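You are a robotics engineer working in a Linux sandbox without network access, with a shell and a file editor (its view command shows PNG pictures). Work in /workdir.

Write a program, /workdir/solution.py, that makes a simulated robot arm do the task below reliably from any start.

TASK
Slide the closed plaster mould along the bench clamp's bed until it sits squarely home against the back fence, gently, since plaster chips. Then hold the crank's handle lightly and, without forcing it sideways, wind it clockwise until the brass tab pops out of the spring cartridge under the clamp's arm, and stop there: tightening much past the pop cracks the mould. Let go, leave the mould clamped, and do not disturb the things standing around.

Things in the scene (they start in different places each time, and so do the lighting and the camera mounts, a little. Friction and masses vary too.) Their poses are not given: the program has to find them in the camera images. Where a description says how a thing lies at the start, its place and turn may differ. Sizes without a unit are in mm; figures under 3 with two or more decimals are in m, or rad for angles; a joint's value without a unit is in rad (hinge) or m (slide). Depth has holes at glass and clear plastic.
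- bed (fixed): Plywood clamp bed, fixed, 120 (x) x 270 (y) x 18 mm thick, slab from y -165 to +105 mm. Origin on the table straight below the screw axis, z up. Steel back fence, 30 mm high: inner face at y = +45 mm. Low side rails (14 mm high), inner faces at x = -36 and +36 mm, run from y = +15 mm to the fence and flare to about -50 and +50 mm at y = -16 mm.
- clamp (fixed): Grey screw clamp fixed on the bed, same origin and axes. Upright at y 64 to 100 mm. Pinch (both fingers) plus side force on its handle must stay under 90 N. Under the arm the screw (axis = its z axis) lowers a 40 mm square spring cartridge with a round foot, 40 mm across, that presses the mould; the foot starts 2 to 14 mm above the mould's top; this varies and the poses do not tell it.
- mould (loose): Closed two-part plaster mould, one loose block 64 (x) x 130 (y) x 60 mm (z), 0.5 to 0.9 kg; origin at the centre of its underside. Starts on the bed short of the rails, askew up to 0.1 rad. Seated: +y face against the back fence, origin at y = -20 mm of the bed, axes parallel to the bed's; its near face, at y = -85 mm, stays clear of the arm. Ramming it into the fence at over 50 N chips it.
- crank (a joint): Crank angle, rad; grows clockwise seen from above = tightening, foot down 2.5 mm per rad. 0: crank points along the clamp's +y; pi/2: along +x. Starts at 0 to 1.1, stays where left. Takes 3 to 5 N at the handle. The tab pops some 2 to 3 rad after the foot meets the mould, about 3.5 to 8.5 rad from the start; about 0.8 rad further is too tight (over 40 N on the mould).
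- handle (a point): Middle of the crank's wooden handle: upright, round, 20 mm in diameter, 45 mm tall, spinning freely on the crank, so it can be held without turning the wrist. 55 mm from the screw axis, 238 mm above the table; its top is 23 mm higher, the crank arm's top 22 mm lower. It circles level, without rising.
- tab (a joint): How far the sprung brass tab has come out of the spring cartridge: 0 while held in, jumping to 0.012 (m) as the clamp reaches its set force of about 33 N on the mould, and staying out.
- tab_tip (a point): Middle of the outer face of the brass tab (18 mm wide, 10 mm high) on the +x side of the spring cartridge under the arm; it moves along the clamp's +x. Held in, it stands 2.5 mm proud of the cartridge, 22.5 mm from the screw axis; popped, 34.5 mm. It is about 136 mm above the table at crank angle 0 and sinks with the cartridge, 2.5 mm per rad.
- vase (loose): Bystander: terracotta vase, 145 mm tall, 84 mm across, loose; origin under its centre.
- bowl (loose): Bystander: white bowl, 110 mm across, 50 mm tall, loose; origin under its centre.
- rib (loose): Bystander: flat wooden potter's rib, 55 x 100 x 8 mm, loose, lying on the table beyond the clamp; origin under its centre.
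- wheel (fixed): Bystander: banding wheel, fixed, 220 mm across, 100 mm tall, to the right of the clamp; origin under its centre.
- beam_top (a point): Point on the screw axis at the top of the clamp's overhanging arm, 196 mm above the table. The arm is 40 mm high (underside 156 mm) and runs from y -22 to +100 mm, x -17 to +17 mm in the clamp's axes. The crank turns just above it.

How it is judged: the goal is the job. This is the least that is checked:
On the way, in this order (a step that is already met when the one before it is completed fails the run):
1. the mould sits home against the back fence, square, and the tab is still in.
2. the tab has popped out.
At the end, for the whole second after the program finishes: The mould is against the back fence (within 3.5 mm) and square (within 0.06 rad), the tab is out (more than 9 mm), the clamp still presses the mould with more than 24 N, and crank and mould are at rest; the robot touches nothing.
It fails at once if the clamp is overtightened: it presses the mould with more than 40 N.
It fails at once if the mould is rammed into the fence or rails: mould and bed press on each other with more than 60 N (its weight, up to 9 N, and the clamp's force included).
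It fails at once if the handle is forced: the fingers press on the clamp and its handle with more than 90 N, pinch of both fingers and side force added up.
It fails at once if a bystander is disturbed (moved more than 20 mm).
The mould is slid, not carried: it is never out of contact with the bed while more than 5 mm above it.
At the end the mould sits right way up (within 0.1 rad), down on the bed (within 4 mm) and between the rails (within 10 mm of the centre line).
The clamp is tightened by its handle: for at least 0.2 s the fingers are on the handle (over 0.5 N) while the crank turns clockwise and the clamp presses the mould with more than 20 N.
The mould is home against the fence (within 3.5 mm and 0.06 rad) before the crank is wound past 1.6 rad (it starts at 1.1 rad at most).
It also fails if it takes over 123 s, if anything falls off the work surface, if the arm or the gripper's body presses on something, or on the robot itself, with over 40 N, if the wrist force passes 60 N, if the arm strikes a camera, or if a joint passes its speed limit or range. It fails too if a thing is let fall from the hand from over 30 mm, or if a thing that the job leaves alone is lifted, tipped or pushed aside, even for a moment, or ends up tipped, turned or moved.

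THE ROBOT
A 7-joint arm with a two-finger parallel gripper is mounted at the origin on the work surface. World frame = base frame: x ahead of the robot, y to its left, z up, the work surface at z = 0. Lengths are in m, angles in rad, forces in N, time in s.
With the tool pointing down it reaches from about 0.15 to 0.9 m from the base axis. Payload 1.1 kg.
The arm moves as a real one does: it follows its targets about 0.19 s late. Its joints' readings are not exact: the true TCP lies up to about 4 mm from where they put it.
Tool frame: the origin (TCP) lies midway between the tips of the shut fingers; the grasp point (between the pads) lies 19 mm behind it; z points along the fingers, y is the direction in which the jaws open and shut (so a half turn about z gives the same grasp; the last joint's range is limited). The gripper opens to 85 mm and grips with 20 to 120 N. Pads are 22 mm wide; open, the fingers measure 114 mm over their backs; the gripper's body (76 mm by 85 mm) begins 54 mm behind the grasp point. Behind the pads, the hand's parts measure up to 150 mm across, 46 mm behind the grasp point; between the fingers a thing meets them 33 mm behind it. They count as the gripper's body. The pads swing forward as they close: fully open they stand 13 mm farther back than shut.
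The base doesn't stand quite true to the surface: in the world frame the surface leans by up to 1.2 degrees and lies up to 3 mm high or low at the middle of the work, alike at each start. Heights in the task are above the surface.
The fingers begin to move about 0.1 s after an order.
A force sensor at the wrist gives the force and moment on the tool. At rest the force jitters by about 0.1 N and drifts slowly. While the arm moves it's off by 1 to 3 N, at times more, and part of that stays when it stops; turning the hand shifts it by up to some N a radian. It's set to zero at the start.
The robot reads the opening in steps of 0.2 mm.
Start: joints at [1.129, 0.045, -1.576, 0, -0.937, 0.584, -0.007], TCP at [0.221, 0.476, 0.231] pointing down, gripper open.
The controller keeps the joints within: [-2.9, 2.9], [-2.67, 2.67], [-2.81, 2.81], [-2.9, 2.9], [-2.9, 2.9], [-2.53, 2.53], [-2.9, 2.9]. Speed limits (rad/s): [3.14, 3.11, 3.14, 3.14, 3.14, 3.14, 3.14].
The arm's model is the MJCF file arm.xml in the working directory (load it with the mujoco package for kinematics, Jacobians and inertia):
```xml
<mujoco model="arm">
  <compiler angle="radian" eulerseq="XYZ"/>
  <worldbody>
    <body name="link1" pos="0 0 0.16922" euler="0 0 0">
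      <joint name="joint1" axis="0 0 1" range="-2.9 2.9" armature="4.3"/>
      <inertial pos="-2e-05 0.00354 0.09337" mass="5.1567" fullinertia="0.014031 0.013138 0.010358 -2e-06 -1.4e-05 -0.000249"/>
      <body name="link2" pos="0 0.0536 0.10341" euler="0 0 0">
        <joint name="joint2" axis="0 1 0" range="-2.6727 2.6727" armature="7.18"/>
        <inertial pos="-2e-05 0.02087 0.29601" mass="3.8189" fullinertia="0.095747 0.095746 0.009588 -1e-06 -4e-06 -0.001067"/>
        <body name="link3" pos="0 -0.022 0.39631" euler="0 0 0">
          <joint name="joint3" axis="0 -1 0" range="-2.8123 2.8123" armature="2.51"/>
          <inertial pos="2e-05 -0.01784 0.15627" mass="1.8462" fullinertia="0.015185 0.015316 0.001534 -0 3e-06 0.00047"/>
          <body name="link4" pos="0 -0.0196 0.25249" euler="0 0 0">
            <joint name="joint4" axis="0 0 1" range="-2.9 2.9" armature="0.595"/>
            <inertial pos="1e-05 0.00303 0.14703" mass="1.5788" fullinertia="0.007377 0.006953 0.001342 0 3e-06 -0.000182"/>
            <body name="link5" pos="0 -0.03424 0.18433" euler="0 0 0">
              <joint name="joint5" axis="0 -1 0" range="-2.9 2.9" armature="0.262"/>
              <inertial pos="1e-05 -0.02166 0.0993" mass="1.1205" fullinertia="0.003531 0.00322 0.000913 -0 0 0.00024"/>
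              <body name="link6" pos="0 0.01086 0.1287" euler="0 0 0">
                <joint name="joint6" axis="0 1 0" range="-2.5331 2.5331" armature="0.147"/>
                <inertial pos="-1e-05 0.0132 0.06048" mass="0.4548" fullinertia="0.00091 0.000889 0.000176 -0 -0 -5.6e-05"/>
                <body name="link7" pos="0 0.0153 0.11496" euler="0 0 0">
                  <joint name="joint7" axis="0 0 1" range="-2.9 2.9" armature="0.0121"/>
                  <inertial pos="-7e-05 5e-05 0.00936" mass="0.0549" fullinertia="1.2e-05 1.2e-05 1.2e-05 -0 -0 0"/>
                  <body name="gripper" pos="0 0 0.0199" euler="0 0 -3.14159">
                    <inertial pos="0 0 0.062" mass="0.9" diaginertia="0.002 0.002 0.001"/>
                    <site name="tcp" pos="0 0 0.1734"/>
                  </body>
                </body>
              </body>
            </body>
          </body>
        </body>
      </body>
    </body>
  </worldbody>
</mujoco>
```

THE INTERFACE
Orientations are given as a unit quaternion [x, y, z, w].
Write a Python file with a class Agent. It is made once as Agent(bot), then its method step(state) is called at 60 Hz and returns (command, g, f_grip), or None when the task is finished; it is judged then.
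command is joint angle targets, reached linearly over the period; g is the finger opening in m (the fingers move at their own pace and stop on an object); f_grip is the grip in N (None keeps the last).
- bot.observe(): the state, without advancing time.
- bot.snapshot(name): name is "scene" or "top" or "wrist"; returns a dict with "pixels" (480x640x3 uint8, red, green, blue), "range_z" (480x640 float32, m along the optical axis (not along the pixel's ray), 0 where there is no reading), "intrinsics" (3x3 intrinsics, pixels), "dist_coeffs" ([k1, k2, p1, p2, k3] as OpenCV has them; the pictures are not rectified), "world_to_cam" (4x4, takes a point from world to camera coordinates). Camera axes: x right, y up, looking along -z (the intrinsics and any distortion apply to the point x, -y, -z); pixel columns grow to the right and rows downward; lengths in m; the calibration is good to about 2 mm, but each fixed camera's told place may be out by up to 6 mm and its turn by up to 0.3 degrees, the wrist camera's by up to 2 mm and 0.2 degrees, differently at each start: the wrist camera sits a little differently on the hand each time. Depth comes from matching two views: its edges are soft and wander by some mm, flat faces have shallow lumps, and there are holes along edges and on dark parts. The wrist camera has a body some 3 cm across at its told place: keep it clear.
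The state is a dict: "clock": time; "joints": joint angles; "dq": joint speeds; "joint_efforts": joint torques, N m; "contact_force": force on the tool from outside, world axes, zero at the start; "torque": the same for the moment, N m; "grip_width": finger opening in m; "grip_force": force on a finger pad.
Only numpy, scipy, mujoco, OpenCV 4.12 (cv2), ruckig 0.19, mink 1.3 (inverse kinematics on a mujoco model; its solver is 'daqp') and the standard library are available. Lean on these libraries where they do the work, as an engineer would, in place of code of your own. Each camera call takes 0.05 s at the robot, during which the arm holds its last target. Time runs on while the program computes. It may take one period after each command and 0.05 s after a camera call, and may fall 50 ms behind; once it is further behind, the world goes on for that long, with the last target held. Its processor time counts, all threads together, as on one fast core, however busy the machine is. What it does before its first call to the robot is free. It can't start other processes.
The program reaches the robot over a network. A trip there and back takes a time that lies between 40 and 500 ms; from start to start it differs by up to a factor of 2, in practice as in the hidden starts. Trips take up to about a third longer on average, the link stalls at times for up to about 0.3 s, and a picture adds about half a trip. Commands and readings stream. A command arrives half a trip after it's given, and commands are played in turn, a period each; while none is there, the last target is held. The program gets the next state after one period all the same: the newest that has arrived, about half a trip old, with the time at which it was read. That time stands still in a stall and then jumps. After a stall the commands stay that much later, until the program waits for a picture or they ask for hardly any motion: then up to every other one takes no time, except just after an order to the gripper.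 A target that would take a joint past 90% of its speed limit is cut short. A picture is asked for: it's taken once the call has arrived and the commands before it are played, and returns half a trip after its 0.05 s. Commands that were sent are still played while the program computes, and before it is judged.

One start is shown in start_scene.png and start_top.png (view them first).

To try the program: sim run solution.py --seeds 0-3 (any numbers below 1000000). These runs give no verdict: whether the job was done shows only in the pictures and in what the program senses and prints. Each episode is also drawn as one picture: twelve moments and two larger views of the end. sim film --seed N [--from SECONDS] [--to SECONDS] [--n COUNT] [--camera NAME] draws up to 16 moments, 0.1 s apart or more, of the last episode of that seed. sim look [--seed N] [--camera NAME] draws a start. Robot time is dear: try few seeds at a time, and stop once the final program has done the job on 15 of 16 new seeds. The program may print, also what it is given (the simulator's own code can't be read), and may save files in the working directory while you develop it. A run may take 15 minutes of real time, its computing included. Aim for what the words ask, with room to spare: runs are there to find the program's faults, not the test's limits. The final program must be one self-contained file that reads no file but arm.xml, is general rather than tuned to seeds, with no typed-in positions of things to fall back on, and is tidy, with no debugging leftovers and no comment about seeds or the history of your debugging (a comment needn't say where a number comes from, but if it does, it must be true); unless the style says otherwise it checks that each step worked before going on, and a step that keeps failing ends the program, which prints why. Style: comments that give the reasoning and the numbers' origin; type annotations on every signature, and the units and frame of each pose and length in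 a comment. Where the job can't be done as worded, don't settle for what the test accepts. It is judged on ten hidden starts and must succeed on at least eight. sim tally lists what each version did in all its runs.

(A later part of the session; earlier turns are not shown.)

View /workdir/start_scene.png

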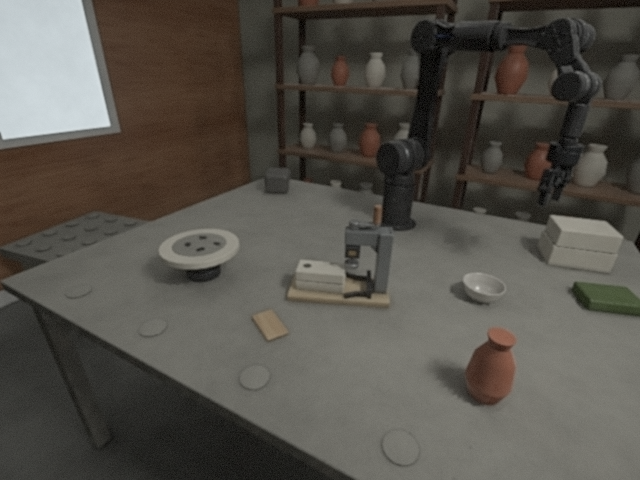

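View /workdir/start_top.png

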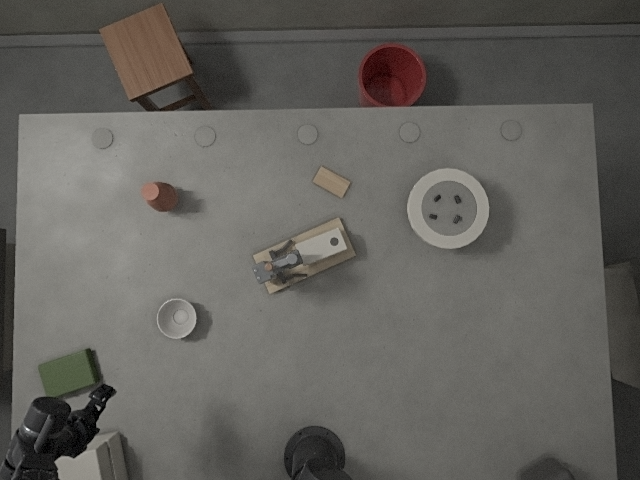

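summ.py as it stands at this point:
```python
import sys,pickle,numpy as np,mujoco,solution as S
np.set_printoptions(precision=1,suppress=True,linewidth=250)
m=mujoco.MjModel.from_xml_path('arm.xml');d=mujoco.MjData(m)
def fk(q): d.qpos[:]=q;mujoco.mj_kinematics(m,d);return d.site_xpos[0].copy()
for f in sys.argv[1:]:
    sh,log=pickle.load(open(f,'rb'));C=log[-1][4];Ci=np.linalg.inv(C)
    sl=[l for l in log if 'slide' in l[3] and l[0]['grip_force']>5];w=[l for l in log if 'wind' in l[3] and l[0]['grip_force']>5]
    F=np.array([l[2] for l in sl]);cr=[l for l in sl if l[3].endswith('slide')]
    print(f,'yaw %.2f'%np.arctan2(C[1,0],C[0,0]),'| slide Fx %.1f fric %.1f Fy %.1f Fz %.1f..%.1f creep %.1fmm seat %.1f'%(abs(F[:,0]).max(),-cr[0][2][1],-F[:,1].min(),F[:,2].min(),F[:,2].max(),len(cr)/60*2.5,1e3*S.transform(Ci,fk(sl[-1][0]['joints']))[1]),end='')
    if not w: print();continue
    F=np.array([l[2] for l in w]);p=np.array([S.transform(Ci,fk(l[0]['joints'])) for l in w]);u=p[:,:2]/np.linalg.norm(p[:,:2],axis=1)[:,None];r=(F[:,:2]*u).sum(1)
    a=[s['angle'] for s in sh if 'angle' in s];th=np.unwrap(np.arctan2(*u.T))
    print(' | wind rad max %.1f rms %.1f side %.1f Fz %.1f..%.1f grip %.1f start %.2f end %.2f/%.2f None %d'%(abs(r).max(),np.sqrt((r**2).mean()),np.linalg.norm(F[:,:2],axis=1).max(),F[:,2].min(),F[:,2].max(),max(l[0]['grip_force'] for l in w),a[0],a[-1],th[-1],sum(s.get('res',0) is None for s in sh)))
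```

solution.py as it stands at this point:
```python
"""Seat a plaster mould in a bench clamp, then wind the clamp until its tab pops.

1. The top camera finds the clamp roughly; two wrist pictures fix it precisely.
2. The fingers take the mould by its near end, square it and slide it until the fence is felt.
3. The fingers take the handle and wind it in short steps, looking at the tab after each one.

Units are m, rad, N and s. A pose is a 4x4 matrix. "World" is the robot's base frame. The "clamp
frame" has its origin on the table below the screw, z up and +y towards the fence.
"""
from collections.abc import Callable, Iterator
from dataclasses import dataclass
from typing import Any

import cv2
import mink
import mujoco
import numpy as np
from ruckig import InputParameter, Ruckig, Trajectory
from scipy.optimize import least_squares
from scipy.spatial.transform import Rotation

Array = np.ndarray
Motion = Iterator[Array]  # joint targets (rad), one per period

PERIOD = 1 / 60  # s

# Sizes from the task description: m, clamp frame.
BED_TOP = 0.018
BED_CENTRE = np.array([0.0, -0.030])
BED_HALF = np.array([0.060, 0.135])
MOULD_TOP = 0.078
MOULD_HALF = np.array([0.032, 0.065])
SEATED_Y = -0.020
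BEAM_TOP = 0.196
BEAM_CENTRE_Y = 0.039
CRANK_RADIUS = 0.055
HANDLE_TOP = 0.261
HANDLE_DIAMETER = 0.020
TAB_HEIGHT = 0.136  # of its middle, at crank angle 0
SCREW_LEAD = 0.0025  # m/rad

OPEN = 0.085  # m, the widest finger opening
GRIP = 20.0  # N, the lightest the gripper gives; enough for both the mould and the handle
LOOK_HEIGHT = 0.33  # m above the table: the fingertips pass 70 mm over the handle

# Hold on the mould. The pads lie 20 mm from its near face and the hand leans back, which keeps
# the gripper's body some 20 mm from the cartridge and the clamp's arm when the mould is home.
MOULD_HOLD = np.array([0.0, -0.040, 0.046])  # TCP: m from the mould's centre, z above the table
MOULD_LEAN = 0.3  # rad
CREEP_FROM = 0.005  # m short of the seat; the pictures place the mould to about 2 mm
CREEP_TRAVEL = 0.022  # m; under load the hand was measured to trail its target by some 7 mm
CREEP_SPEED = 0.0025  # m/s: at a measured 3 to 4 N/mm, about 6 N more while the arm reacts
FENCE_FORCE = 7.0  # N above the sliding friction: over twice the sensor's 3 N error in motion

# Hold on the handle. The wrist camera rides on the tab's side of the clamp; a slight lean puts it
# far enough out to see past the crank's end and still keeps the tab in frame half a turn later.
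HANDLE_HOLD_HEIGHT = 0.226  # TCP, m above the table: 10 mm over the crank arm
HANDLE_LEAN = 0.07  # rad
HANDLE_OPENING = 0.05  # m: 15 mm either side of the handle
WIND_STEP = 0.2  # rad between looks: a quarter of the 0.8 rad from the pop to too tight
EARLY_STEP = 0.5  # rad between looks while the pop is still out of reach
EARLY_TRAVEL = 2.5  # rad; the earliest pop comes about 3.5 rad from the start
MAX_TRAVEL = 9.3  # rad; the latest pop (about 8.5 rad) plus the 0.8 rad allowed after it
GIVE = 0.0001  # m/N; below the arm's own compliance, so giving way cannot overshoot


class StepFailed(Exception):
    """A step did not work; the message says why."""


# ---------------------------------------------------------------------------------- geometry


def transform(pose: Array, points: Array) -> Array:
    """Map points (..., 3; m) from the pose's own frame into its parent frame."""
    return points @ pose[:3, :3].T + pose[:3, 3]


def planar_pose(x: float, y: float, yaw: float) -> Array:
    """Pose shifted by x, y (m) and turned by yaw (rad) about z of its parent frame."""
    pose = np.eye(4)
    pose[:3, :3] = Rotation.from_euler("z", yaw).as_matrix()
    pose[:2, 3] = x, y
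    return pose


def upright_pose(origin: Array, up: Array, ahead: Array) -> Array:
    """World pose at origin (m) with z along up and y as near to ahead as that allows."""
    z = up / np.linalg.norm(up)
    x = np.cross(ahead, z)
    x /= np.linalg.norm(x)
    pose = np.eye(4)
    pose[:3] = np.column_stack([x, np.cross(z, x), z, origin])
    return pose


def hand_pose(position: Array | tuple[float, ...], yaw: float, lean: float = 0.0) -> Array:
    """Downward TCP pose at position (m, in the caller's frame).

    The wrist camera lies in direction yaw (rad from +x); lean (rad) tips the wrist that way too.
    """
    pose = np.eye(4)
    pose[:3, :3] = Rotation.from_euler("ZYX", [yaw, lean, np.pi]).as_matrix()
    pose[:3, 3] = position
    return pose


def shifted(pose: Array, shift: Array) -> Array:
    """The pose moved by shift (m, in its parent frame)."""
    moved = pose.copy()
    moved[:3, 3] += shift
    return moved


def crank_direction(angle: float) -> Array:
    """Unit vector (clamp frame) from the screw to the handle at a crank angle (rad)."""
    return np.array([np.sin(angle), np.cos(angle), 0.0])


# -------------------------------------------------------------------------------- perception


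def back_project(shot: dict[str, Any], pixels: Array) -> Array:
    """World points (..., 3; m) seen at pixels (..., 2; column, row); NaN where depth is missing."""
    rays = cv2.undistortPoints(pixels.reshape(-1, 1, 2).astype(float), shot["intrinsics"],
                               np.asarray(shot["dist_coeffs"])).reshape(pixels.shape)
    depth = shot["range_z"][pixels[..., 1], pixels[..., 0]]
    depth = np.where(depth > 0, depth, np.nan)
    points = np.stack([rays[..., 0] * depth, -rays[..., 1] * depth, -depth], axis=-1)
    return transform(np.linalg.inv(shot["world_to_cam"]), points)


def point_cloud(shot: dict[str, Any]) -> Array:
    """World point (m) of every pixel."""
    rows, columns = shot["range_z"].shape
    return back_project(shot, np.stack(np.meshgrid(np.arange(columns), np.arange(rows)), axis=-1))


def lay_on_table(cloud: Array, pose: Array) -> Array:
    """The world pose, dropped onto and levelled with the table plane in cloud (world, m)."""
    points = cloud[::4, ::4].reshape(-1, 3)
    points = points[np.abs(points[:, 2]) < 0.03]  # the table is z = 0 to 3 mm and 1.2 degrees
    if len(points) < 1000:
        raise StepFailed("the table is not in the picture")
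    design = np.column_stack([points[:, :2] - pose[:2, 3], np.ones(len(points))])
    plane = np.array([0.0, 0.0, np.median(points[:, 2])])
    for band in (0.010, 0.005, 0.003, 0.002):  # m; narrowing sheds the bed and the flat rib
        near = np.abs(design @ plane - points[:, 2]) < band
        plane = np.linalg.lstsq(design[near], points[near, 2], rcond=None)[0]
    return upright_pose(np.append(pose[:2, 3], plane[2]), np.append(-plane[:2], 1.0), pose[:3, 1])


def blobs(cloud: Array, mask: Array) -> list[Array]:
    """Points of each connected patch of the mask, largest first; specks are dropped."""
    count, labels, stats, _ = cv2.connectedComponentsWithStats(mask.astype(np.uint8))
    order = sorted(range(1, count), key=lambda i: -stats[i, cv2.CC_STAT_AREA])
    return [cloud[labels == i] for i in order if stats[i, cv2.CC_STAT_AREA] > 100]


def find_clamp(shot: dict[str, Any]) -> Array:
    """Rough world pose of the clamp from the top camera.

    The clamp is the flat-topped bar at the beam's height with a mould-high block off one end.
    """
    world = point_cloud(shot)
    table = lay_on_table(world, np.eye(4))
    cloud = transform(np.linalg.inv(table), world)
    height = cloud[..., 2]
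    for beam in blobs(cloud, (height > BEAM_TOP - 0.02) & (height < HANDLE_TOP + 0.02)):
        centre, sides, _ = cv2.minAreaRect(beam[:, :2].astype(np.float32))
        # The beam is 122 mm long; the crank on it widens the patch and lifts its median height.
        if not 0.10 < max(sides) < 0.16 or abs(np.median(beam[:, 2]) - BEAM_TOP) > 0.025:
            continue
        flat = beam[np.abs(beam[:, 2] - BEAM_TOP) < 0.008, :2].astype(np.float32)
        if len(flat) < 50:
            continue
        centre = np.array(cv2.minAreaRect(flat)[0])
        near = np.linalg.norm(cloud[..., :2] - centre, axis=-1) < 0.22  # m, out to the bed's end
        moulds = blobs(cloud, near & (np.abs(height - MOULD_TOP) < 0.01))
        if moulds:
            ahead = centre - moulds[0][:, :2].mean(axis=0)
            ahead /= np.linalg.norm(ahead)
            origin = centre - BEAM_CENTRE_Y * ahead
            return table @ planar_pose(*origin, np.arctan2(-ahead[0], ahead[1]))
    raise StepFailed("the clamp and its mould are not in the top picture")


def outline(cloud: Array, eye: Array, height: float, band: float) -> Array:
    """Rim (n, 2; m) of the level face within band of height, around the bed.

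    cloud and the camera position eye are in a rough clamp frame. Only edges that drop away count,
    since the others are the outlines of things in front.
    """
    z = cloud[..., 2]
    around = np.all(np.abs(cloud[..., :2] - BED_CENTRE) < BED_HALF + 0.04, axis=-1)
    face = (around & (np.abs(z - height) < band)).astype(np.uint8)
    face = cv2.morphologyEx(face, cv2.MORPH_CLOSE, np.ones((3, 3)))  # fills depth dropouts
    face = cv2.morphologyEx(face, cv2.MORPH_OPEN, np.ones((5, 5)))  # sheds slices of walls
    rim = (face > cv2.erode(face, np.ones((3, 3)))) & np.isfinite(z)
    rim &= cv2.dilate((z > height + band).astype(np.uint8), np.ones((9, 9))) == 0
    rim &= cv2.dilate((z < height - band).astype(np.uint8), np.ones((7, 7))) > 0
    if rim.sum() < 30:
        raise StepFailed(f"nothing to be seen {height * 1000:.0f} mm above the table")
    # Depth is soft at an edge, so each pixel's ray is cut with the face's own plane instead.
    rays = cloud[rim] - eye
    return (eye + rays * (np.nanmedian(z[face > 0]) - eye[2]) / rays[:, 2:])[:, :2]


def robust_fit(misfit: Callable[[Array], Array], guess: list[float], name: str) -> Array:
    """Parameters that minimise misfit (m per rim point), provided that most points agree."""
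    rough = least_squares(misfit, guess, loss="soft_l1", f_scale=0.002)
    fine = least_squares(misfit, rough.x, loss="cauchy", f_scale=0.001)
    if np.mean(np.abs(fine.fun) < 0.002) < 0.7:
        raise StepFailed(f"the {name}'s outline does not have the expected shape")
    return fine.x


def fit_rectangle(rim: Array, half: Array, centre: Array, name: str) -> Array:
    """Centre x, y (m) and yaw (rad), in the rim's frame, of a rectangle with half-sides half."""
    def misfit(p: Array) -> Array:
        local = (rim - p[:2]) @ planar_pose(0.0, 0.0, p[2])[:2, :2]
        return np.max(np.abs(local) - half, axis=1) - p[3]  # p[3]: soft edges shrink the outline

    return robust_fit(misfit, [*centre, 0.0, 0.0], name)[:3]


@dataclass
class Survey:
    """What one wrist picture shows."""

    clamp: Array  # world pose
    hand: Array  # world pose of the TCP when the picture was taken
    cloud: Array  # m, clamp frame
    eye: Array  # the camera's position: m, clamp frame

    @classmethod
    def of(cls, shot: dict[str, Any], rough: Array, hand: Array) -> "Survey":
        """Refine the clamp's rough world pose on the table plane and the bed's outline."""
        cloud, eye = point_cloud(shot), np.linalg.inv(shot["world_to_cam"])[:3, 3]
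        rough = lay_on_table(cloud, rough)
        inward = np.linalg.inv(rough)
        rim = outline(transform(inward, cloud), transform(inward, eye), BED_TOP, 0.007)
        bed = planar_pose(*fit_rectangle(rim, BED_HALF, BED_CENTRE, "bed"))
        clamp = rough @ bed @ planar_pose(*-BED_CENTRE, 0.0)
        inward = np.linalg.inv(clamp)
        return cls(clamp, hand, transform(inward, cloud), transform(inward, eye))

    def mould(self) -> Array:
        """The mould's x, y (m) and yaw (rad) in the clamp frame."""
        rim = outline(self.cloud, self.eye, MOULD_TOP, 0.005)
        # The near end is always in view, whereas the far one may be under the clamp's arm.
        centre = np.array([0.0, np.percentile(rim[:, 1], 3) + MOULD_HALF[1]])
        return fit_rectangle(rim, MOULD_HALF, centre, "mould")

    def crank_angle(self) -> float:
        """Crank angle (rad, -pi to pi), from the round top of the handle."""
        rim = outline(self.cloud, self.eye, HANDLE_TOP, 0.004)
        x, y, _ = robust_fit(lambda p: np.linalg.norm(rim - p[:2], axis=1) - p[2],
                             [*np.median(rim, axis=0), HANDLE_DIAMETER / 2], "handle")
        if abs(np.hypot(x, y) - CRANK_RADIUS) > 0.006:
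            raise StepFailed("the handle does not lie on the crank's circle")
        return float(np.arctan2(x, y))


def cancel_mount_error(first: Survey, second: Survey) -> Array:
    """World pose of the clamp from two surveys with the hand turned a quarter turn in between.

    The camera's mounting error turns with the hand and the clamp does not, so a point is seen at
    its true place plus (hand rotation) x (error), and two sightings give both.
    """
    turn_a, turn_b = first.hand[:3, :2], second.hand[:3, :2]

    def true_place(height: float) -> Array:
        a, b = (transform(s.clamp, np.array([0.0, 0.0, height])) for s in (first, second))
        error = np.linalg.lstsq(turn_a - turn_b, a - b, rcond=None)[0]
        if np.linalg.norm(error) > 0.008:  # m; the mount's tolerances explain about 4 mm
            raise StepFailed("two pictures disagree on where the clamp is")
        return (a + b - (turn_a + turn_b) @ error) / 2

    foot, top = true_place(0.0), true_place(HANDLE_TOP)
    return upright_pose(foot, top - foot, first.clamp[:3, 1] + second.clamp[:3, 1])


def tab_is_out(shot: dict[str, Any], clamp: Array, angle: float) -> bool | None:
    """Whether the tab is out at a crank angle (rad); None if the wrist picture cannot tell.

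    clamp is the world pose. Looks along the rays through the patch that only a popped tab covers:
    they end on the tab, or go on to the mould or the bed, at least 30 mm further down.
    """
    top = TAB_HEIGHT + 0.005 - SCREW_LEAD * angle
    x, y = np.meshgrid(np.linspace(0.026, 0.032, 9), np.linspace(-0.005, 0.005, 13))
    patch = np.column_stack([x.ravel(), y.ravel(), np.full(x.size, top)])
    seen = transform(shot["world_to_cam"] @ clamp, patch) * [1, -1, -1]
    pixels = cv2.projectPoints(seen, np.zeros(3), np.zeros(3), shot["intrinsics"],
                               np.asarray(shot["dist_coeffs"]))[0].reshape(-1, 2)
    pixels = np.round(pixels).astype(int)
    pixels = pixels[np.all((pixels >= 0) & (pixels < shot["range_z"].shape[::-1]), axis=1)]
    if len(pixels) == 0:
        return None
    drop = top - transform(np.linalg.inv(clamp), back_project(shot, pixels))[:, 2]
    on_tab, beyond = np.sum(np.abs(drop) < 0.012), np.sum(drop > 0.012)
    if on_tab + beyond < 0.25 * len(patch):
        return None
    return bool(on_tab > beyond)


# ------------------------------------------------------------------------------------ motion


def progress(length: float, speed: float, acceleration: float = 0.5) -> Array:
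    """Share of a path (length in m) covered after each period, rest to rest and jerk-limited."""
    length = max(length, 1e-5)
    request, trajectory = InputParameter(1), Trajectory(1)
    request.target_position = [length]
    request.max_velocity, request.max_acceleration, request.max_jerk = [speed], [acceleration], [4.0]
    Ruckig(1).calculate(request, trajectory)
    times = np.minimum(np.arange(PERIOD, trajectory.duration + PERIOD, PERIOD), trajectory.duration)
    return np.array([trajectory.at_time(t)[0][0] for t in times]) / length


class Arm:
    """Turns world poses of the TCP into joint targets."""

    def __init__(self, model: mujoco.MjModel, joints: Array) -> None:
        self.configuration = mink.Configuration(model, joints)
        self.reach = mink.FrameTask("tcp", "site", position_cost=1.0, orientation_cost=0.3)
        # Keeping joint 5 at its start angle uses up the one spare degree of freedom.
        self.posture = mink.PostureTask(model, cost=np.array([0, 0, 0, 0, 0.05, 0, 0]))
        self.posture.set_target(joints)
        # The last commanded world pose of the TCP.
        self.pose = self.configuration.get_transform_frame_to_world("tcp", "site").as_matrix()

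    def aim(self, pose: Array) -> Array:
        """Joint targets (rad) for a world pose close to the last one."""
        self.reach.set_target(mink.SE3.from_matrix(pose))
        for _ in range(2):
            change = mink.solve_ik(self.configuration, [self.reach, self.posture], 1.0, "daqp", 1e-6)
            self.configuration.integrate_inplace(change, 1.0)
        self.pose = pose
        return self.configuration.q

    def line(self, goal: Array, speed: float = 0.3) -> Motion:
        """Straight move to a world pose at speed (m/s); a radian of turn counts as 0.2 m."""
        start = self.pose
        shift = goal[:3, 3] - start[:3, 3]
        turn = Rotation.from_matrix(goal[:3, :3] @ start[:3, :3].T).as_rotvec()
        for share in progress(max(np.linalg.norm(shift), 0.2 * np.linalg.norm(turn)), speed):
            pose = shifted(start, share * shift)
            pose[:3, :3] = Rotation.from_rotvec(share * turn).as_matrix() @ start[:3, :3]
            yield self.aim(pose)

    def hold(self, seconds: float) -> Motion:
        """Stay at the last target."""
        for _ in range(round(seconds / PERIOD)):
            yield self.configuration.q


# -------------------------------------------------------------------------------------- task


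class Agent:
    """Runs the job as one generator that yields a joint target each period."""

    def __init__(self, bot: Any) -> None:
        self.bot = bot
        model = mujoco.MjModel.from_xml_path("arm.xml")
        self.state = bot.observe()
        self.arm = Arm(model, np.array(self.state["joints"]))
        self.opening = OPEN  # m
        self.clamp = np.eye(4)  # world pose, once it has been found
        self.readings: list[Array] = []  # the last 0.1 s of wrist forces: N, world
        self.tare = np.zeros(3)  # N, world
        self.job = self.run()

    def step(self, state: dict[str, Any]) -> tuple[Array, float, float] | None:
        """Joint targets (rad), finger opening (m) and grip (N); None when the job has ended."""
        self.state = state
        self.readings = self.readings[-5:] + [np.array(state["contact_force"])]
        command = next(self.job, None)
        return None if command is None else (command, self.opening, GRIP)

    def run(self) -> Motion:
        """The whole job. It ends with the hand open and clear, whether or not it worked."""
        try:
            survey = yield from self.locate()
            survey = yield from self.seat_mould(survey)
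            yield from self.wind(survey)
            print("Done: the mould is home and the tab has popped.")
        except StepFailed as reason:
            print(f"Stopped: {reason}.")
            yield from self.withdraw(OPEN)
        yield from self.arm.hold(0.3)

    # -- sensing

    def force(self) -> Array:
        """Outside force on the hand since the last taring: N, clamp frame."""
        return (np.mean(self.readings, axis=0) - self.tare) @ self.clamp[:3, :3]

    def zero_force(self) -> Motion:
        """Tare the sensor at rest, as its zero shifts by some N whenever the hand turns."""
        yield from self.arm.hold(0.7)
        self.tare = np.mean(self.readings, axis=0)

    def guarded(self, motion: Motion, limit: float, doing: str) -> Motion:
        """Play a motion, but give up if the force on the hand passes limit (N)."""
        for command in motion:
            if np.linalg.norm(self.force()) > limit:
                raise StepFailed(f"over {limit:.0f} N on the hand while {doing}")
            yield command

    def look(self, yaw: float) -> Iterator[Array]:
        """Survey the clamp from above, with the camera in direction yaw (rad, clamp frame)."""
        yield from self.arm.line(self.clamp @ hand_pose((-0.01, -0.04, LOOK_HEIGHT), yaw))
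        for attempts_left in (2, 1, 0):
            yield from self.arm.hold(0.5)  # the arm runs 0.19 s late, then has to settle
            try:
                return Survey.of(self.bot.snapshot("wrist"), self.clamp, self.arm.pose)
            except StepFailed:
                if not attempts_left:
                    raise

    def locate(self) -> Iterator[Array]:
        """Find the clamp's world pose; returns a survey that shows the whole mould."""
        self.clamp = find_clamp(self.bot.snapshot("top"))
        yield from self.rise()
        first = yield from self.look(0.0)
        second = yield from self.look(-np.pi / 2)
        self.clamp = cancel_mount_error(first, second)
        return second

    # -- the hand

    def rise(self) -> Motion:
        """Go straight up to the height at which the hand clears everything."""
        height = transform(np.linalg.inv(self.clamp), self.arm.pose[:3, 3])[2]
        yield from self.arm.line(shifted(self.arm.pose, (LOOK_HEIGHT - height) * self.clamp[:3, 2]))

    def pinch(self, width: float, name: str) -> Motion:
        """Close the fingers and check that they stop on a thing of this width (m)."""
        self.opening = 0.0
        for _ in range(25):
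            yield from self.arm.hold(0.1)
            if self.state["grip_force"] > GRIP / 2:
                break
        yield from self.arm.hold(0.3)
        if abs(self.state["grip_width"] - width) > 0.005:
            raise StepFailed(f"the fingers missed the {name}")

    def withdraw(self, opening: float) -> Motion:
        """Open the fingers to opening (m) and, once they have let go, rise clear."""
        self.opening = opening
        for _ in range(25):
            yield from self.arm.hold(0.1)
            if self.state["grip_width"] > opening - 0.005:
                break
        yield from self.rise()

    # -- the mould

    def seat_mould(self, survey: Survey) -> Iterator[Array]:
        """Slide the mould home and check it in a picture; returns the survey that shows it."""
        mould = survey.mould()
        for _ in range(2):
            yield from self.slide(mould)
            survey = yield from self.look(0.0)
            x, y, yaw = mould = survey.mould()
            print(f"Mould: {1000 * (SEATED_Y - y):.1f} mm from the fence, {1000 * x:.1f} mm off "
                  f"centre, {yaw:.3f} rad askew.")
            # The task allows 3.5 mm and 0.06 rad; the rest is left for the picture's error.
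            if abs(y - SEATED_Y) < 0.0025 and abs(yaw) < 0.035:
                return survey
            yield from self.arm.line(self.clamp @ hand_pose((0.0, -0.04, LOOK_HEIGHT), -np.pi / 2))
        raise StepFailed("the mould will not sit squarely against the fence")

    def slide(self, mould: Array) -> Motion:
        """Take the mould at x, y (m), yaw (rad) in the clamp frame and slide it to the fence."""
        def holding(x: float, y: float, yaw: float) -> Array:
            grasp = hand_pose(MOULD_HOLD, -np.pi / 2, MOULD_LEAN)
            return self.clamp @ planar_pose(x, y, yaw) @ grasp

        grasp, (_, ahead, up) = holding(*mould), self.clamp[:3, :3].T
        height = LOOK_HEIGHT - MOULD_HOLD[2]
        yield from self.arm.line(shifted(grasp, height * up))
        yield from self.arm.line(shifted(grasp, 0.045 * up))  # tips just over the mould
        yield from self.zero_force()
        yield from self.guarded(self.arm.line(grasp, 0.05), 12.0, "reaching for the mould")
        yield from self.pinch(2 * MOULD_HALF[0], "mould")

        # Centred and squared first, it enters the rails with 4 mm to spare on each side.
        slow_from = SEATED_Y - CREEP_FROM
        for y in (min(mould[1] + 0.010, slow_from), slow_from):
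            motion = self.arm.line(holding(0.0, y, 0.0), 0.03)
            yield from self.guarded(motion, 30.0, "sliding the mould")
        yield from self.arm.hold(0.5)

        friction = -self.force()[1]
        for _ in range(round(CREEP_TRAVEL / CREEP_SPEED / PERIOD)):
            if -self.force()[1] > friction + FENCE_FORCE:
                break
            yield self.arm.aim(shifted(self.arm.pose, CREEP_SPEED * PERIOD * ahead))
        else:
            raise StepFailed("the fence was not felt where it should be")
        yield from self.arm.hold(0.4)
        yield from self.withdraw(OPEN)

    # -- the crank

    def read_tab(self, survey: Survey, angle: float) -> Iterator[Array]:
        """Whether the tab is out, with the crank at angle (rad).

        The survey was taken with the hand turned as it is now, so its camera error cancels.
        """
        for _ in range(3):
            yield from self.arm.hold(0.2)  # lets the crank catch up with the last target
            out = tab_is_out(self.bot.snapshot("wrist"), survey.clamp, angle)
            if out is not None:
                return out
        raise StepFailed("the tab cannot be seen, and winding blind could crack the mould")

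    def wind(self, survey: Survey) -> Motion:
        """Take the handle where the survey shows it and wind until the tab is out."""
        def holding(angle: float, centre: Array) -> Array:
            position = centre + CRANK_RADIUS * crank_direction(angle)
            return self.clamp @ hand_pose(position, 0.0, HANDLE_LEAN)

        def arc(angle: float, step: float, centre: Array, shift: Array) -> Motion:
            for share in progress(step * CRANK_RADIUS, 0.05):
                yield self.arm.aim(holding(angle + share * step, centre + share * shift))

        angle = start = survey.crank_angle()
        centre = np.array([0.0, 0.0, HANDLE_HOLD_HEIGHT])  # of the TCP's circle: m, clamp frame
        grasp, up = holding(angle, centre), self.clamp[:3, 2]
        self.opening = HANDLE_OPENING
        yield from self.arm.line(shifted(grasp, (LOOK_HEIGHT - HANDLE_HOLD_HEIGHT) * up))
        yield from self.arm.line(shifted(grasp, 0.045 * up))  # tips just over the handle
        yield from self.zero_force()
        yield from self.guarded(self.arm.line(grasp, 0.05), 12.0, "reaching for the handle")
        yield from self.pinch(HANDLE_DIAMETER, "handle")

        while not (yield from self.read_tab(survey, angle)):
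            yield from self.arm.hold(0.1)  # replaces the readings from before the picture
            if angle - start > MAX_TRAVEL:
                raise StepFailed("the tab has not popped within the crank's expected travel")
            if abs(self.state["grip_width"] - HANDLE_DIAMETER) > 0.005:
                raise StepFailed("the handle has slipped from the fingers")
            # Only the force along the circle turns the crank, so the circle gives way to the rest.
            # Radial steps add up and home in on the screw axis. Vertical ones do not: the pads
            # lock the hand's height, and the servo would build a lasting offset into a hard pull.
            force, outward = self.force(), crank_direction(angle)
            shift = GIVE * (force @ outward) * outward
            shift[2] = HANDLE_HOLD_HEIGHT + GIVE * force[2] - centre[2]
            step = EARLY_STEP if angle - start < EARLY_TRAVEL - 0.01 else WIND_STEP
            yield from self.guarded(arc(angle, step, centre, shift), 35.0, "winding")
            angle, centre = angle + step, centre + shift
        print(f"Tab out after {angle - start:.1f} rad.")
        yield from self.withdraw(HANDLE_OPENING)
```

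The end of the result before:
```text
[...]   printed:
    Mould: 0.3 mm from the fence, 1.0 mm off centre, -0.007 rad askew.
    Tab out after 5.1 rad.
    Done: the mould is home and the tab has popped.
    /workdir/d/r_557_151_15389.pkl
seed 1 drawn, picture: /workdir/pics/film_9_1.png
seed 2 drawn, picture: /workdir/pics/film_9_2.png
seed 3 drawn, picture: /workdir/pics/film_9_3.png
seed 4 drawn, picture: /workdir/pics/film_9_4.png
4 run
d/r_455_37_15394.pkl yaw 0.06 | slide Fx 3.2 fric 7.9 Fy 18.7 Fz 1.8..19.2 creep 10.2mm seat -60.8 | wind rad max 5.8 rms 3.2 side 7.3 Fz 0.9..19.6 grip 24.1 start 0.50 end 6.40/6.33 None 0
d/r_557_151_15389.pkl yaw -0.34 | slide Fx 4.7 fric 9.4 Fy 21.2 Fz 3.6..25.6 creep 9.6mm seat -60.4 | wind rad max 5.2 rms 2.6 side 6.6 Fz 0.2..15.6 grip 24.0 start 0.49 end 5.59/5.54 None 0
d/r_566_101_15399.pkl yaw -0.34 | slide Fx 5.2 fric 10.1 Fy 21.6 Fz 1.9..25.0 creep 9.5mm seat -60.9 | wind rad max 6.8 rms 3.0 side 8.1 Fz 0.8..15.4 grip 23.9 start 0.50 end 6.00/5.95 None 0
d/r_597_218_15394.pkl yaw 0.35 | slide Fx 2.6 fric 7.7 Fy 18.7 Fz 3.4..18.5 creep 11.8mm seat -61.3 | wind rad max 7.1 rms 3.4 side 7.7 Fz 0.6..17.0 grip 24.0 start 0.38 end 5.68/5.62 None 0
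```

```bash
cd /workdir; cat > ed.py <<'E'
s=open('solution.py').read()
def rep(a,b):
    global s
    assert s.count(a)==1,a
    s=s.replace(a,b)
rep('''        height = LOOK_HEIGHT - MOULD_HOLD[2]
        yield from self.arm.line(shifted(grasp, height * up))
        yield from self.arm.line(shifted(grasp, 0.045 * up))  # tips just over the mould
        yield from self.zero_force()
        yield from self.guarded(self.arm.line(grasp, 0.05), 12.0, "reaching for the mould")
''','''        # The servo keeps balancing the joint friction of its last free move. Arriving forwards
        # makes that the friction of the slide; arriving downwards would lean on the mould.
        run_up = shifted(grasp, -0.015 * ahead)
        yield from self.arm.line(shifted(run_up, (LOOK_HEIGHT - MOULD_HOLD[2]) * up))
        yield from self.arm.line(shifted(run_up, 0.045 * up))  # tips just over the mould
        yield from self.zero_force()
        for goal, speed in ((run_up, 0.05), (grasp, 0.02)):
            yield from self.guarded(self.arm.line(goal, speed), 12.0, "reaching for the mould")
            yield from self.arm.hold(0.3)
''')
open('solution.py','w').write(s)
E
python ed.py; mv d/r_* old; cat solution.py devtail.py > dev.py && sim run dev.py --seeds 4-6; python summ.py d/r_*; python an3.py d/r_557_151* 20 slide | tail -42
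```

```text
seed 4: ran (59.51 s, 0.17 s of it while the program computed)
  peaks (forces smoothed over 0.04 s; joint_speed as a share of its limit): {'wrist_N': 25.46, 'joint_speed': 0.46}
  printed:
    Mould: 0.0 mm from the fence, -1.2 mm off centre, 0.005 rad askew.
    Tab out after 5.1 rad.
    Done: the mould is home and the tab has popped.
    /workdir/d/r_557_151_15493.pkl
seed 5: ran (52.78 s, 0.2 s of it while the program computed)
  peaks (forces smoothed over 0.04 s; joint_speed as a share of its limit): {'wrist_N': 27.96, 'joint_speed': 0.46}
  printed:
    Mould: 0.2 mm from the fence, 1.9 mm off centre, -0.009 rad askew.
    Tab out after 4.5 rad.
    Done: the mould is home and the tab has popped.
    /workdir/d/r_527_54_15486.pkl
seed 6: ran (56.43 s, 0.15 s of it while the program computed)
  peaks (forces smoothed over 0.04 s; joint_speed as a share of its limit): {'wrist_N': 18.2, 'joint_speed': 0.45}
  printed:
    Mould: 0.1 mm from the fence, -0.2 mm off centre, -0.013 rad askew.
    Tab out after 4.9 rad.
    Done: the mould is home and the tab has popped.
    /workdir/d/r_560_31_15493.pkl
seed 4 drawn, picture: /workdir/pics/film_12_4.png
seed 5 drawn, picture: /workdir/pics/film_12_5.png
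seed 6 drawn, picture: /workdir/pics/film_12_6.png
3 run
d/r_527_54_15486.pkl yaw -0.18 | slide Fx 2.5 fric 6.0 Fy 19.1 Fz -1.1..20.5 creep 7.5mm seat -61.4 | wind rad max 6.1 rms 2.9 side 7.5 Fz 0.5..17.1 grip 24.2 start 0.50 end 5.00/4.93 None 0
d/r_557_151_15493.pkl yaw -0.34 | slide Fx 3.7 fric 6.2 Fy 18.3 Fz -2.3..17.4 creep 7.5mm seat -60.2 | wind rad max 6.3 rms 2.6 side 7.4 Fz 0.6..16.0 grip 24.0 start 0.48 end 5.58/5.53 None 0
d/r_560_31_15493.pkl yaw -0.11 | slide Fx 2.6 fric 4.6 Fy 16.1 Fz -1.8..8.3 creep 7.5mm seat -60.3 | wind rad max 6.8 rms 2.9 side 8.2 Fz 0.6..17.7 grip 23.9 start 0.02 end 4.92/4.83 None 0
9.07 [   4.2 -140.7  285.4] [ 0.4  0.5 44.6] [3.8 4.6 0.8] w85.1 g0.0 seat_mould/slide/line
9.40 [   4.2 -140.7  193.8] [  0.1   0.6 121.5] [3.8 5.1 1.5] w85.1 g0.0 seat_mould/slide/line
9.72 [   4.2 -140.7  115.2] [  0.5   0.4 140.4] [3.8 4.5 2.4] w85.1 g0.0 seat_mould/slide/line
10.07 [   4.2 -140.7   91.0] [ 0.3  0.4 67.5] [3.3 3.7 0.6] w85.1 g0.0 seat_mould/slide/line
10.38 [   4.2 -140.7   91.0] [-0.4  0.2 13.3] [ 3.5  4.9 -0.6] w85.1 g0.0 _mould/slide/zero_force/hold
10.72 [   4.2 -140.7   91.0] [0.4 0.1 1.1] [3.6 4.7 0.9] w85.1 g0.0 _mould/slide/zero_force/hold
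11.06 [   4.2 -140.7   84.1] [0.1 0.0 7.1] [-0.1  0.3  0.1] w85.1 g0.0 seat_mould/slide/guarded
11.40 [   4.2 -140.7   67.4] [ 0.3  0.0 22.6] [-0.4  0.2  0.2] w85.1 g0.0 seat_mould/slide/guarded
11.72 [   4.2 -140.7   50.8] [-0.0 -0.0 26.9] [ 0.2  0.3 -0.2] w85.1 g0.0 seat_mould/slide/guarded
12.07 [   4.2 -140.7   46.0] [ 0.0  0.0 14.5] [ 0.2 -0.2  0.4] w85.1 g0.0 seat_mould/slide/hold
12.39 [   4.2 -139.1   46.0] [-0.3 -1.6  1.1] [0.0 0.1 0.3] w85.1 g0.0 seat_mould/slide/guarded
12.72 [   4.2 -132.4   46.0] [ 0.2 -8.2  0.3] [-0.0  0.3  0.2] w85.1 g0.0 seat_mould/slide/guarded
13.06 [   4.2 -126.0   46.0] [ -1.1 -11.0  -1.1] [-0.0  0.1  0.4] w85.1 g0.0 seat_mould/slide/guarded
13.38 [   4.2 -125.7   46.0] [-1.0 -4.1 -0.8] [-0.7  0.2  0.4] w85.1 g0.0 seat_mould/slide/hold
13.73 [   4.2 -125.7   46.0] [-0.1 -0.2 -0.1] [-0.2  0.1  0.1] w85.1 g0.0 seat_mould/slide/pinch/hold
14.05 [   4.2 -125.7   46.0] [0.4 0.1 0.2] [-0.4 -0.9  2.0] w63.7 g24.5 seat_mould/slide/pinch/hold
14.40 [   4.2 -125.6   46.0] [ 0.5 -0.0  0.2] [-1.0 -1.4  0.3] w63.7 g24.1 seat_mould/slide/guarded
14.73 [   0.8 -117.5   46.0] [ 3.9 -8.1  0.2] [-1.0 -1.3  0.2] w63.7 g24.1 seat_mould/slide/guarded
15.07 [  -0.0 -113.3   46.0] [ 3.4 -8.9  0.3] [ 0.7 -2.3 -1.8] w63.7 g23.9 seat_mould/slide/guarded
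15.37 [  -0.0 -103.3   46.0] [  1.5 -12.8   0.2] [ 1.3 -3.5  2.4] w63.7 g24.6 seat_mould/slide/guarded
15.69 [ -0.0 -93.3  46.0] [ -0.1 -16.9   0.3] [ 0.9 -4.5  4.2] w63.7 g24.6 seat_mould/slide/guarded
15.98 [ -0.0 -83.3  46.0] [ -1.3 -18.4   0.3] [-0.1 -6.6  8.7] w63.7 g25.3 seat_mould/slide/guarded
16.40 [ -0.0 -73.3  46.0] [ -1.3 -16.8   0.3] [-0.2 -6.5  8.7] w63.7 g25.3 seat_mould/slide/guarded
16.71 [ -0.0 -65.0  46.0] [ -1.3 -16.1   0.3] [ 0.5 -6.4  8.7] w63.7 g25.2 seat_mould/slide/guarded
17.02 [ -0.0 -65.0  46.0] [-1.4 -6.5  0.4] [ 0.3 -6.1  8.6] w63.7 g25.2 seat_mould/slide/hold
17.39 [ -0.0 -64.7  46.0] [-1.4 -0.3  0.4] [-0.0 -6.1  8.9] w63.7 g25.3 seat_mould/slide
17.73 [ -0.0 -63.8  46.0] [-1.4 -0.9  0.4] [ 0.0 -6.1  8.7] w63.7 g25.2 seat_mould/slide
18.06 [ -0.0 -63.0  46.0] [-1.4 -1.0  0.4] [ 0.0 -6.2  8.8] w63.7 g25.2 seat_mould/slide
18.39 [ -0.0 -62.2  46.0] [-1.4 -1.0  0.4] [ 0.2 -6.4  8.5] w63.7 g25.2 seat_mould/slide
18.73 [ -0.0 -61.3  46.0] [-1.4 -1.0  0.4] [ 0.0 -6.3  8.6] w63.7 g25.2 seat_mould/slide
19.07 [ -0.0 -60.5  46.0] [-1.4 -1.0  0.4] [ 0.1 -6.4  8.7] w63.7 g25.2 seat_mould/slide
19.40 [ -0.0 -59.7  46.0] [-1.4 -1.0  0.4] [-0.1 -6.5  8.9] w63.7 g25.3 seat_mould/slide
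19.73 [ -0.0 -58.8  46.0] [-1.4 -1.3  0.4] [-0.9 -7.8 10.4] w63.7 g25.5 seat_mould/slide
20.07 [ -0.0 -58.0  46.0] [-1.4 -2.2  0.4] [ -2.3 -11.3  13.2] w63.7 g26.0 seat_mould/slide
20.40 [ -0.0 -57.5  46.0] [-1.4 -2.7  0.4] [ -2.8 -14.6  15.0] w63.7 g26.3 seat_mould/slide/hold
20.72 [ -0.0 -57.5  46.0] [-1.4 -2.7  0.3] [ -3.4 -17.8  17.0] w63.7 g26.6 at_mould/slide/withdraw/hold
21.06 [ -0.0 -57.5  46.0] [-1.4 -2.7  0.3] [ -3.7 -18.3  17.3] w63.7 g26.6 at_mould/slide/withdraw/hold
21.40 [ -0.0 -57.5  47.6] [-2.5 -0.1 -2.7] [-0.1  0.0  0.1] w85.1 g0.0 uld/slide/withdraw/rise/line
21.73 [ -0.0 -57.5  87.2] [ -1.1   0.5 -41.3] [-0.2  0.1  0.2] w85.1 g0.0 uld/slide/withdraw/rise/line
22.07 [ -0.0 -57.5 177.3] [  -1.3    1.3 -117.4] [-0.2  1.1 -0.1] w85.1 g0.0 uld/slide/withdraw/rise/line
22.39 [ -0.0 -57.5 273.1] [   0.1    1.0 -147.4] [ 1.5  0.5 -1.1] w85.1 g0.0 uld/slide/withdraw/rise/line
22.71 [ -0.0 -57.5 324.6] [   0.7    1.3 -108.7] [ 0.2 -0.5  0.3] w85.1 g0.0 uld/slide/withdraw/rise/line
```

```bash
cd /workdir; cat > ed.py <<'E'
s=open('solution.py').read()
def rep(a,b):
    global s
    assert s.count(a)==1,a
    s=s.replace(a,b)
rep("Callable, Iterator","Callable, Generator, Iterator")
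rep('''CREEP_SPEED = 0.0025  # m/s: at a measured 3 to 4 N/mm, about 6 N more while the arm reacts''',
'''CREEP_SPEED = 0.002  # m/s: at a measured 4 N/mm, about 4 N more while the arm reacts''')
rep('''LOOK_HEIGHT = 0.33  # m above the table: the fingertips pass 70 mm over the handle
''','''LOOK_HEIGHT = 0.33  # m above the table: the fingertips pass 70 mm over the handle
LOOK_FROM = np.array([-0.03, -0.04, LOOK_HEIGHT])  # TCP: m, clamp frame; puts the bed in view
# Directions of the wrist camera from the TCP: rad from the clamp's +x.
TAB_SIDE = 0.0
MOULD_SIDE = -np.pi / 2
''')
rep("position: Array | tuple[float, ...]","position: Array")
rep("centre, sides, _ = cv2.minAreaRect(beam[:, :2].astype(np.float32))","length = max(cv2.minAreaRect(beam[:, :2].astype(np.float32))[1])")
rep("max(sides) <","length <")
rep('''    request.max_velocity, request.max_acceleration, request.max_jerk = [speed], [acceleration], [4.0]
''','''    request.max_velocity = [speed]
    request.max_acceleration, request.max_jerk = [0.5], [4.0]  # m/s^2, m/s^3
''')
rep('''def progress(length: float, speed: float, acceleration: float = 0.5) -> Array:
    """Share of a path (length in m) covered after each period, rest to rest and jerk-limited."""''','''def progress(length: float, speed: float) -> Array:
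    """Share of a path (length in m) covered after each period, rest to rest at speed (m/s)."""''')
rep('''        for _ in range(2):
            change = mink.solve_ik(self.configuration, [self.reach, self.posture], 1.0, "daqp", 1e-6)
''','''        tasks = [self.reach, self.posture]
        for _ in range(2):
            change = mink.solve_ik(self.configuration, tasks, 1.0, "daqp", damping=1e-6)
''')
rep('''        self.tare = np.zeros(3)  # N, world
''','''        self.tare = np.zeros(3)  # N, world
        self.crank = 0.0  # rad, the crank's angle as last seen or commanded, counting whole turns
''')
rep('''            yield from self.wind(survey)
            print("Done: the mould is home and the tab has popped.")''','''            yield from self.tighten(survey)
            survey = yield from self.look(TAB_SIDE)
            if not is_seated(survey.mould()):
                raise StepFailed("the mould shifted while it was being clamped")
            print("Done: the mould is home and the tab has popped.")''')
rep("def look(self, yaw: float) -> Iterator[Array]:","def look(self, yaw: float) -> Generator[Array, None, Survey]:")
rep("def locate(self) -> Iterator[Array]:","def locate(self) -> Generator[Array, None, Survey]:")
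rep("angle: float) -> Iterator[Array]:","angle: float) -> Generator[Array, None, bool]:")
rep('''hand_pose((-0.01, -0.04, LOOK_HEIGHT), yaw))
        for attempts_left in (2, 1, 0):
            yield from self.arm.hold(0.5)  # the arm runs 0.19 s late, then has to settle
            try:
                return Survey.of(self.bot.snapshot("wrist"), self.clamp, self.arm.pose)
            except StepFailed:
                if not attempts_left:
                    raise
''','''hand_pose(LOOK_FROM, yaw))
        for _ in range(3):
            yield from self.arm.hold(0.5)  # the arm runs 0.19 s late, then has to settle
            try:
                return Survey.of(self.bot.snapshot("wrist"), self.clamp, self.arm.pose)
            except StepFailed as reason:
                print(f"Picture rejected: {reason}.")
        raise StepFailed("the wrist camera cannot make out the clamp's bed")
''')
rep("first = yield from self.look(0.0)","first = yield from self.look(TAB_SIDE)")
rep("self.look(-np.pi / 2)","self.look(MOULD_SIDE)")
rep("hand_pose(MOULD_HOLD, -np.pi / 2,","hand_pose(MOULD_HOLD, MOULD_SIDE,")
rep("hand_pose(position, 0.0,","hand_pose(position, TAB_SIDE,")
i=s.index("    def seat_mould");j=s.index("    def slide")
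s=s[:i]+'''    def seat_mould(self, survey: Survey) -> Generator[Array, None, Survey]:
        """Slide the mould home and check it in a picture; returns the survey that shows it."""
        mould = survey.mould()
        for _ in range(2):  # a third try would leave no time for the winding
            try:
                yield from self.slide(mould)
            except StepFailed as reason:
                print(f"Slide broken off: {reason}.")
            yield from self.withdraw(OPEN)
            survey = yield from self.look(TAB_SIDE)
            x, y, yaw = mould = survey.mould()
            print(f"Mould: {1000 * (SEATED_Y - y):.1f} mm from the fence, {1000 * x:.1f} mm off "
                  f"centre, {yaw:.3f} rad askew.")
            if is_seated(mould):
                return survey
        raise StepFailed("the mould will not sit squarely against the fence")

'''+s[j:]
rep('''        yield from self.arm.hold(0.4)
        yield from self.withdraw(OPEN)
''','''        yield from self.arm.hold(0.4)
''')
rep('''def cancel_mount_error''','''def is_seated(mould: Array) -> bool:
    """Whether a mould at x, y (m), yaw (rad) in the clamp frame is home.

    The task allows 3.5 mm and 0.06 rad; part of that is kept back for the picture's error.
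    """
    return bool(abs(mould[1] - SEATED_Y) < 0.0025 and abs(mould[2]) < 0.035)


def cancel_mount_error''')
i=s.index("    def read_tab")
s=s[:i]+'''    def tighten(self, survey: Survey) -> Motion:
        """Wind the crank until the tab is out, taking hold afresh if the first hold fails."""
        start = survey.crank_angle()  # rad
        for _ in range(2):
            # A picture gives the angle only within a turn, so take the nearest to the last known.
            self.crank += (survey.crank_angle() - self.crank + np.pi) % (2 * np.pi) - np.pi
            try:
                yield from self.take_handle()
                yield from self.wind(survey, start)
            except StepFailed as reason:
                print(f"Winding broken off: {reason}.")
                yield from self.withdraw(HANDLE_OPENING)
                self.opening = OPEN  # so that the fingers do not hide the handle
                survey = yield from self.look(TAB_SIDE)
            else:
                print(f"Tab out after {self.crank - start:.1f} rad.")
                yield from self.withdraw(HANDLE_OPENING)
                return
        raise StepFailed("the clamp could not be wound up to the pop")

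    def on_handle(self, angle: float, centre: Array) -> Array:
        """World pose of the TCP at a crank angle (rad), circling centre (m, clamp frame)."""
        position = centre + CRANK_RADIUS * crank_direction(angle)
        return self.clamp @ hand_pose(position, TAB_SIDE, HANDLE_LEAN)

    def take_handle(self) -> Motion:
        """Come down over the handle and pinch it."""
        grasp, up = self.on_handle(self.crank, HANDLE_CIRCLE), self.clamp[:3, 2]
        self.opening = HANDLE_OPENING
        yield from self.arm.line(shifted(grasp, (LOOK_HEIGHT - HANDLE_CIRCLE[2]) * up))
        yield from self.arm.line(shifted(grasp, 0.045 * up))  # tips just over the handle
        yield from self.zero_force()
        yield from self.guarded(self.arm.line(grasp, 0.05), 12.0, "reaching for the handle")
        yield from self.pinch(HANDLE_DIAMETER, "handle")

    def read_tab(self, survey: Survey) -> Generator[Array, None, bool]:
        """Whether the tab is out.

        The survey was taken with the hand turned as it is now, so its camera error cancels.
        """
        for _ in range(3):
            yield from self.arm.hold(0.2)  # lets the crank catch up with the last target
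            out = tab_is_out(self.bot.snapshot("wrist"), survey.clamp, self.crank)
            if out is not None:
                return out
        raise StepFailed("the tab cannot be seen, and winding blind could crack the mould")

    def turn(self, step: float, centre: Array, shift: Array) -> Motion:
        """Turn the crank by step (rad) while the circle's centre moves by shift (m, clamp frame)."""
        begin = self.crank
        for share in progress(step * CRANK_RADIUS, 0.05):
            self.crank = begin + share * step
            yield self.arm.aim(self.on_handle(self.crank, centre + share * shift))

    def wind(self, survey: Survey, start: float) -> Motion:
        """Turn the held crank, which began at angle start (rad), until the tab is seen out."""
        centre = HANDLE_CIRCLE
        while not (yield from self.read_tab(survey)):
            yield from self.arm.hold(0.1)  # replaces the readings from before the picture
            travel = self.crank - start
            if travel > MAX_TRAVEL:
                raise StepFailed("the tab has not popped within the crank's expected travel")
            if abs(self.state["grip_width"] - HANDLE_DIAMETER) > 0.005:
                raise StepFailed("the handle has slipped from the fingers")
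            # Only the force along the circle turns the crank, so the circle gives way to the rest.
            # Radial steps add up and home in on the screw axis. Vertical ones do not: the pads
            # lock the hand's height, and the servo would build a lasting offset into a hard pull.
            force, outward = self.force(), crank_direction(self.crank)
            shift = GIVE * (force @ outward) * outward
            shift[2] = HANDLE_CIRCLE[2] + GIVE * force[2] - centre[2]
            step = EARLY_STEP if travel + EARLY_STEP < EARLY_TRAVEL else WIND_STEP
            # 35 N on top of the two fingers' pinch is still short of the handle's 90 N limit.
            yield from self.guarded(self.turn(step, centre, shift), 35.0, "winding")
            centre = centre + shift
'''
rep("HANDLE_HOLD_HEIGHT = 0.226  # TCP, m above the table: 10 mm over the crank arm","HANDLE_CIRCLE = np.array([0.0, 0.0, 0.226])  # its centre: m, clamp frame; tips 10 mm over the crank")
rep("EARLY_TRAVEL = 2.5  # rad; the earliest pop comes about 3.5 rad from the start","EARLY_TRAVEL = 2.7  # rad; 0.8 short of the earliest pop, about 3.5 rad from the start")
rep('''        # Centred and squared first, it enters the rails with 4 mm to spare on each side.
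''','''        # Centred and squared first, it enters the rails with 4 mm to spare on each side.
        # The 30 N guard is well above sliding friction and well below the 50 N that chips it.
''')
open('solution.py','w').write(s)
E
python ed.py; awk 'length>100' solution.py; mv d/r_* old; cat solution.py devtail.py > dev.py
cat dev.py > fault.py; cat >> fault.py <<'E'
_B=Agent
class Agent(_B):
    a=b=True
    def slide(s,m):
        for c in super().slide(m):
            yield c
            if s.a and s.state['grip_force']>5 and transform(np.linalg.inv(s.clamp),s.arm.pose[:3,3])[1]>-.085:
                s.a=False;raise StepFailed('injected')
    def turn(s,*a):
        yield from super().turn(*a)
        if s.b and s.crank>3.8: s.b=False;raise StepFailed('injected')
E
sim run fault.py --seeds 7; sim run dev.py --seeds 8-9; python summ.py d/r_*
```

```text
        """Turn the crank by step (rad) while the circle's centre moves by shift (m, clamp frame)."""
seed 7: stopped at 83.57 s: the program stopped with an error, or used up its computing time (83.57 s)
  peaks (forces smoothed over 0.04 s; joint_speed as a share of its limit): {'wrist_N': 18.92, 'joint_speed': 0.46}
  printed:
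    Traceback (most recent call last):
      File "/workdir/fault.py", line 628, in step
        f=f'/workdir/d/r_{s.clamp[0,3]*1e3:.0f}_{s.clamp[1,3]*1e3:.0f}_{int(time.time())%100000}.pkl';pickle.dump((s.shots,s.log),open(f,'wb'));print(f)
                                                                                                      ~~~~~~~~~~~^^^^^^^^^^^^^^^^^^^^^^^^^^^^^^
    OSError: [Errno 27] File too large
    Slide broken off: injected.
    Mould: 27.4 mm from the fence, -1.3 mm off centre, -0.000 rad askew.
    Mould: 0.2 mm from the fence, 0.4 mm off centre, -0.006 rad askew.
    Winding broken off: injected.
    Tab out after 6.6 rad.
    Done: the mould is home and the tab has popped.
seed 7 drawn, picture: /workdir/pics/film_13_7.png
1 run
seed 8: stopped at 73.36 s: the program stopped with an error, or used up its computing time (73.36 s, 0.12 s of it while the program computed)
  peaks (forces smoothed over 0.04 s; joint_speed as a share of its limit): {'wrist_N': 18.93, 'joint_speed': 0.46}
  printed:
    Traceback (most recent call last):
      File "/workdir/dev.py", line 628, in step
        f=f'/workdir/d/r_{s.clamp[0,3]*1e3:.0f}_{s.clamp[1,3]*1e3:.0f}_{int(time.time())%100000}.pkl';pickle.dump((s.shots,s.log),open(f,'wb'));print(f)
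                                                                                                      ~~~~~~~~~~~^^^^^^^^^^^^^^^^^^^^^^^^^^^^^^
    OSError: [Errno 27] File too large
    Mould: 0.9 mm from the fence, 0.6 mm off centre, -0.019 rad askew.
    Tab out after 7.5 rad.
    Done: the mould is home and the tab has popped.
seed 9: ran (67.63 s, 0.12 s of it while the program computed)
  peaks (forces smoothed over 0.04 s; joint_speed as a share of its limit): {'wrist_N': 18.41, 'joint_speed': 0.45}
  printed:
    Mould: 0.5 mm from the fence, 0.2 mm off centre, -0.001 rad askew.
    Tab out after 5.5 rad.
    Done: the mould is home and the tab has popped.
    /workdir/d/r_530_-91_15738.pkl
seed 8 drawn, picture: /workdir/pics/film_15_8.png
seed 9 drawn, picture: /workdir/pics/film_15_9.png
2 run
Traceback (most recent call last):
  File "/workdir/summ.py", line 6, in <module>
    sh,log=pickle.load(open(f,'rb'));C=log[-1][4];Ci=np.linalg.inv(C)
           ~~~~~~~~~~~^^^^^^^^^^^^^^
_pickle.UnpicklingError: pickle data was truncated
```

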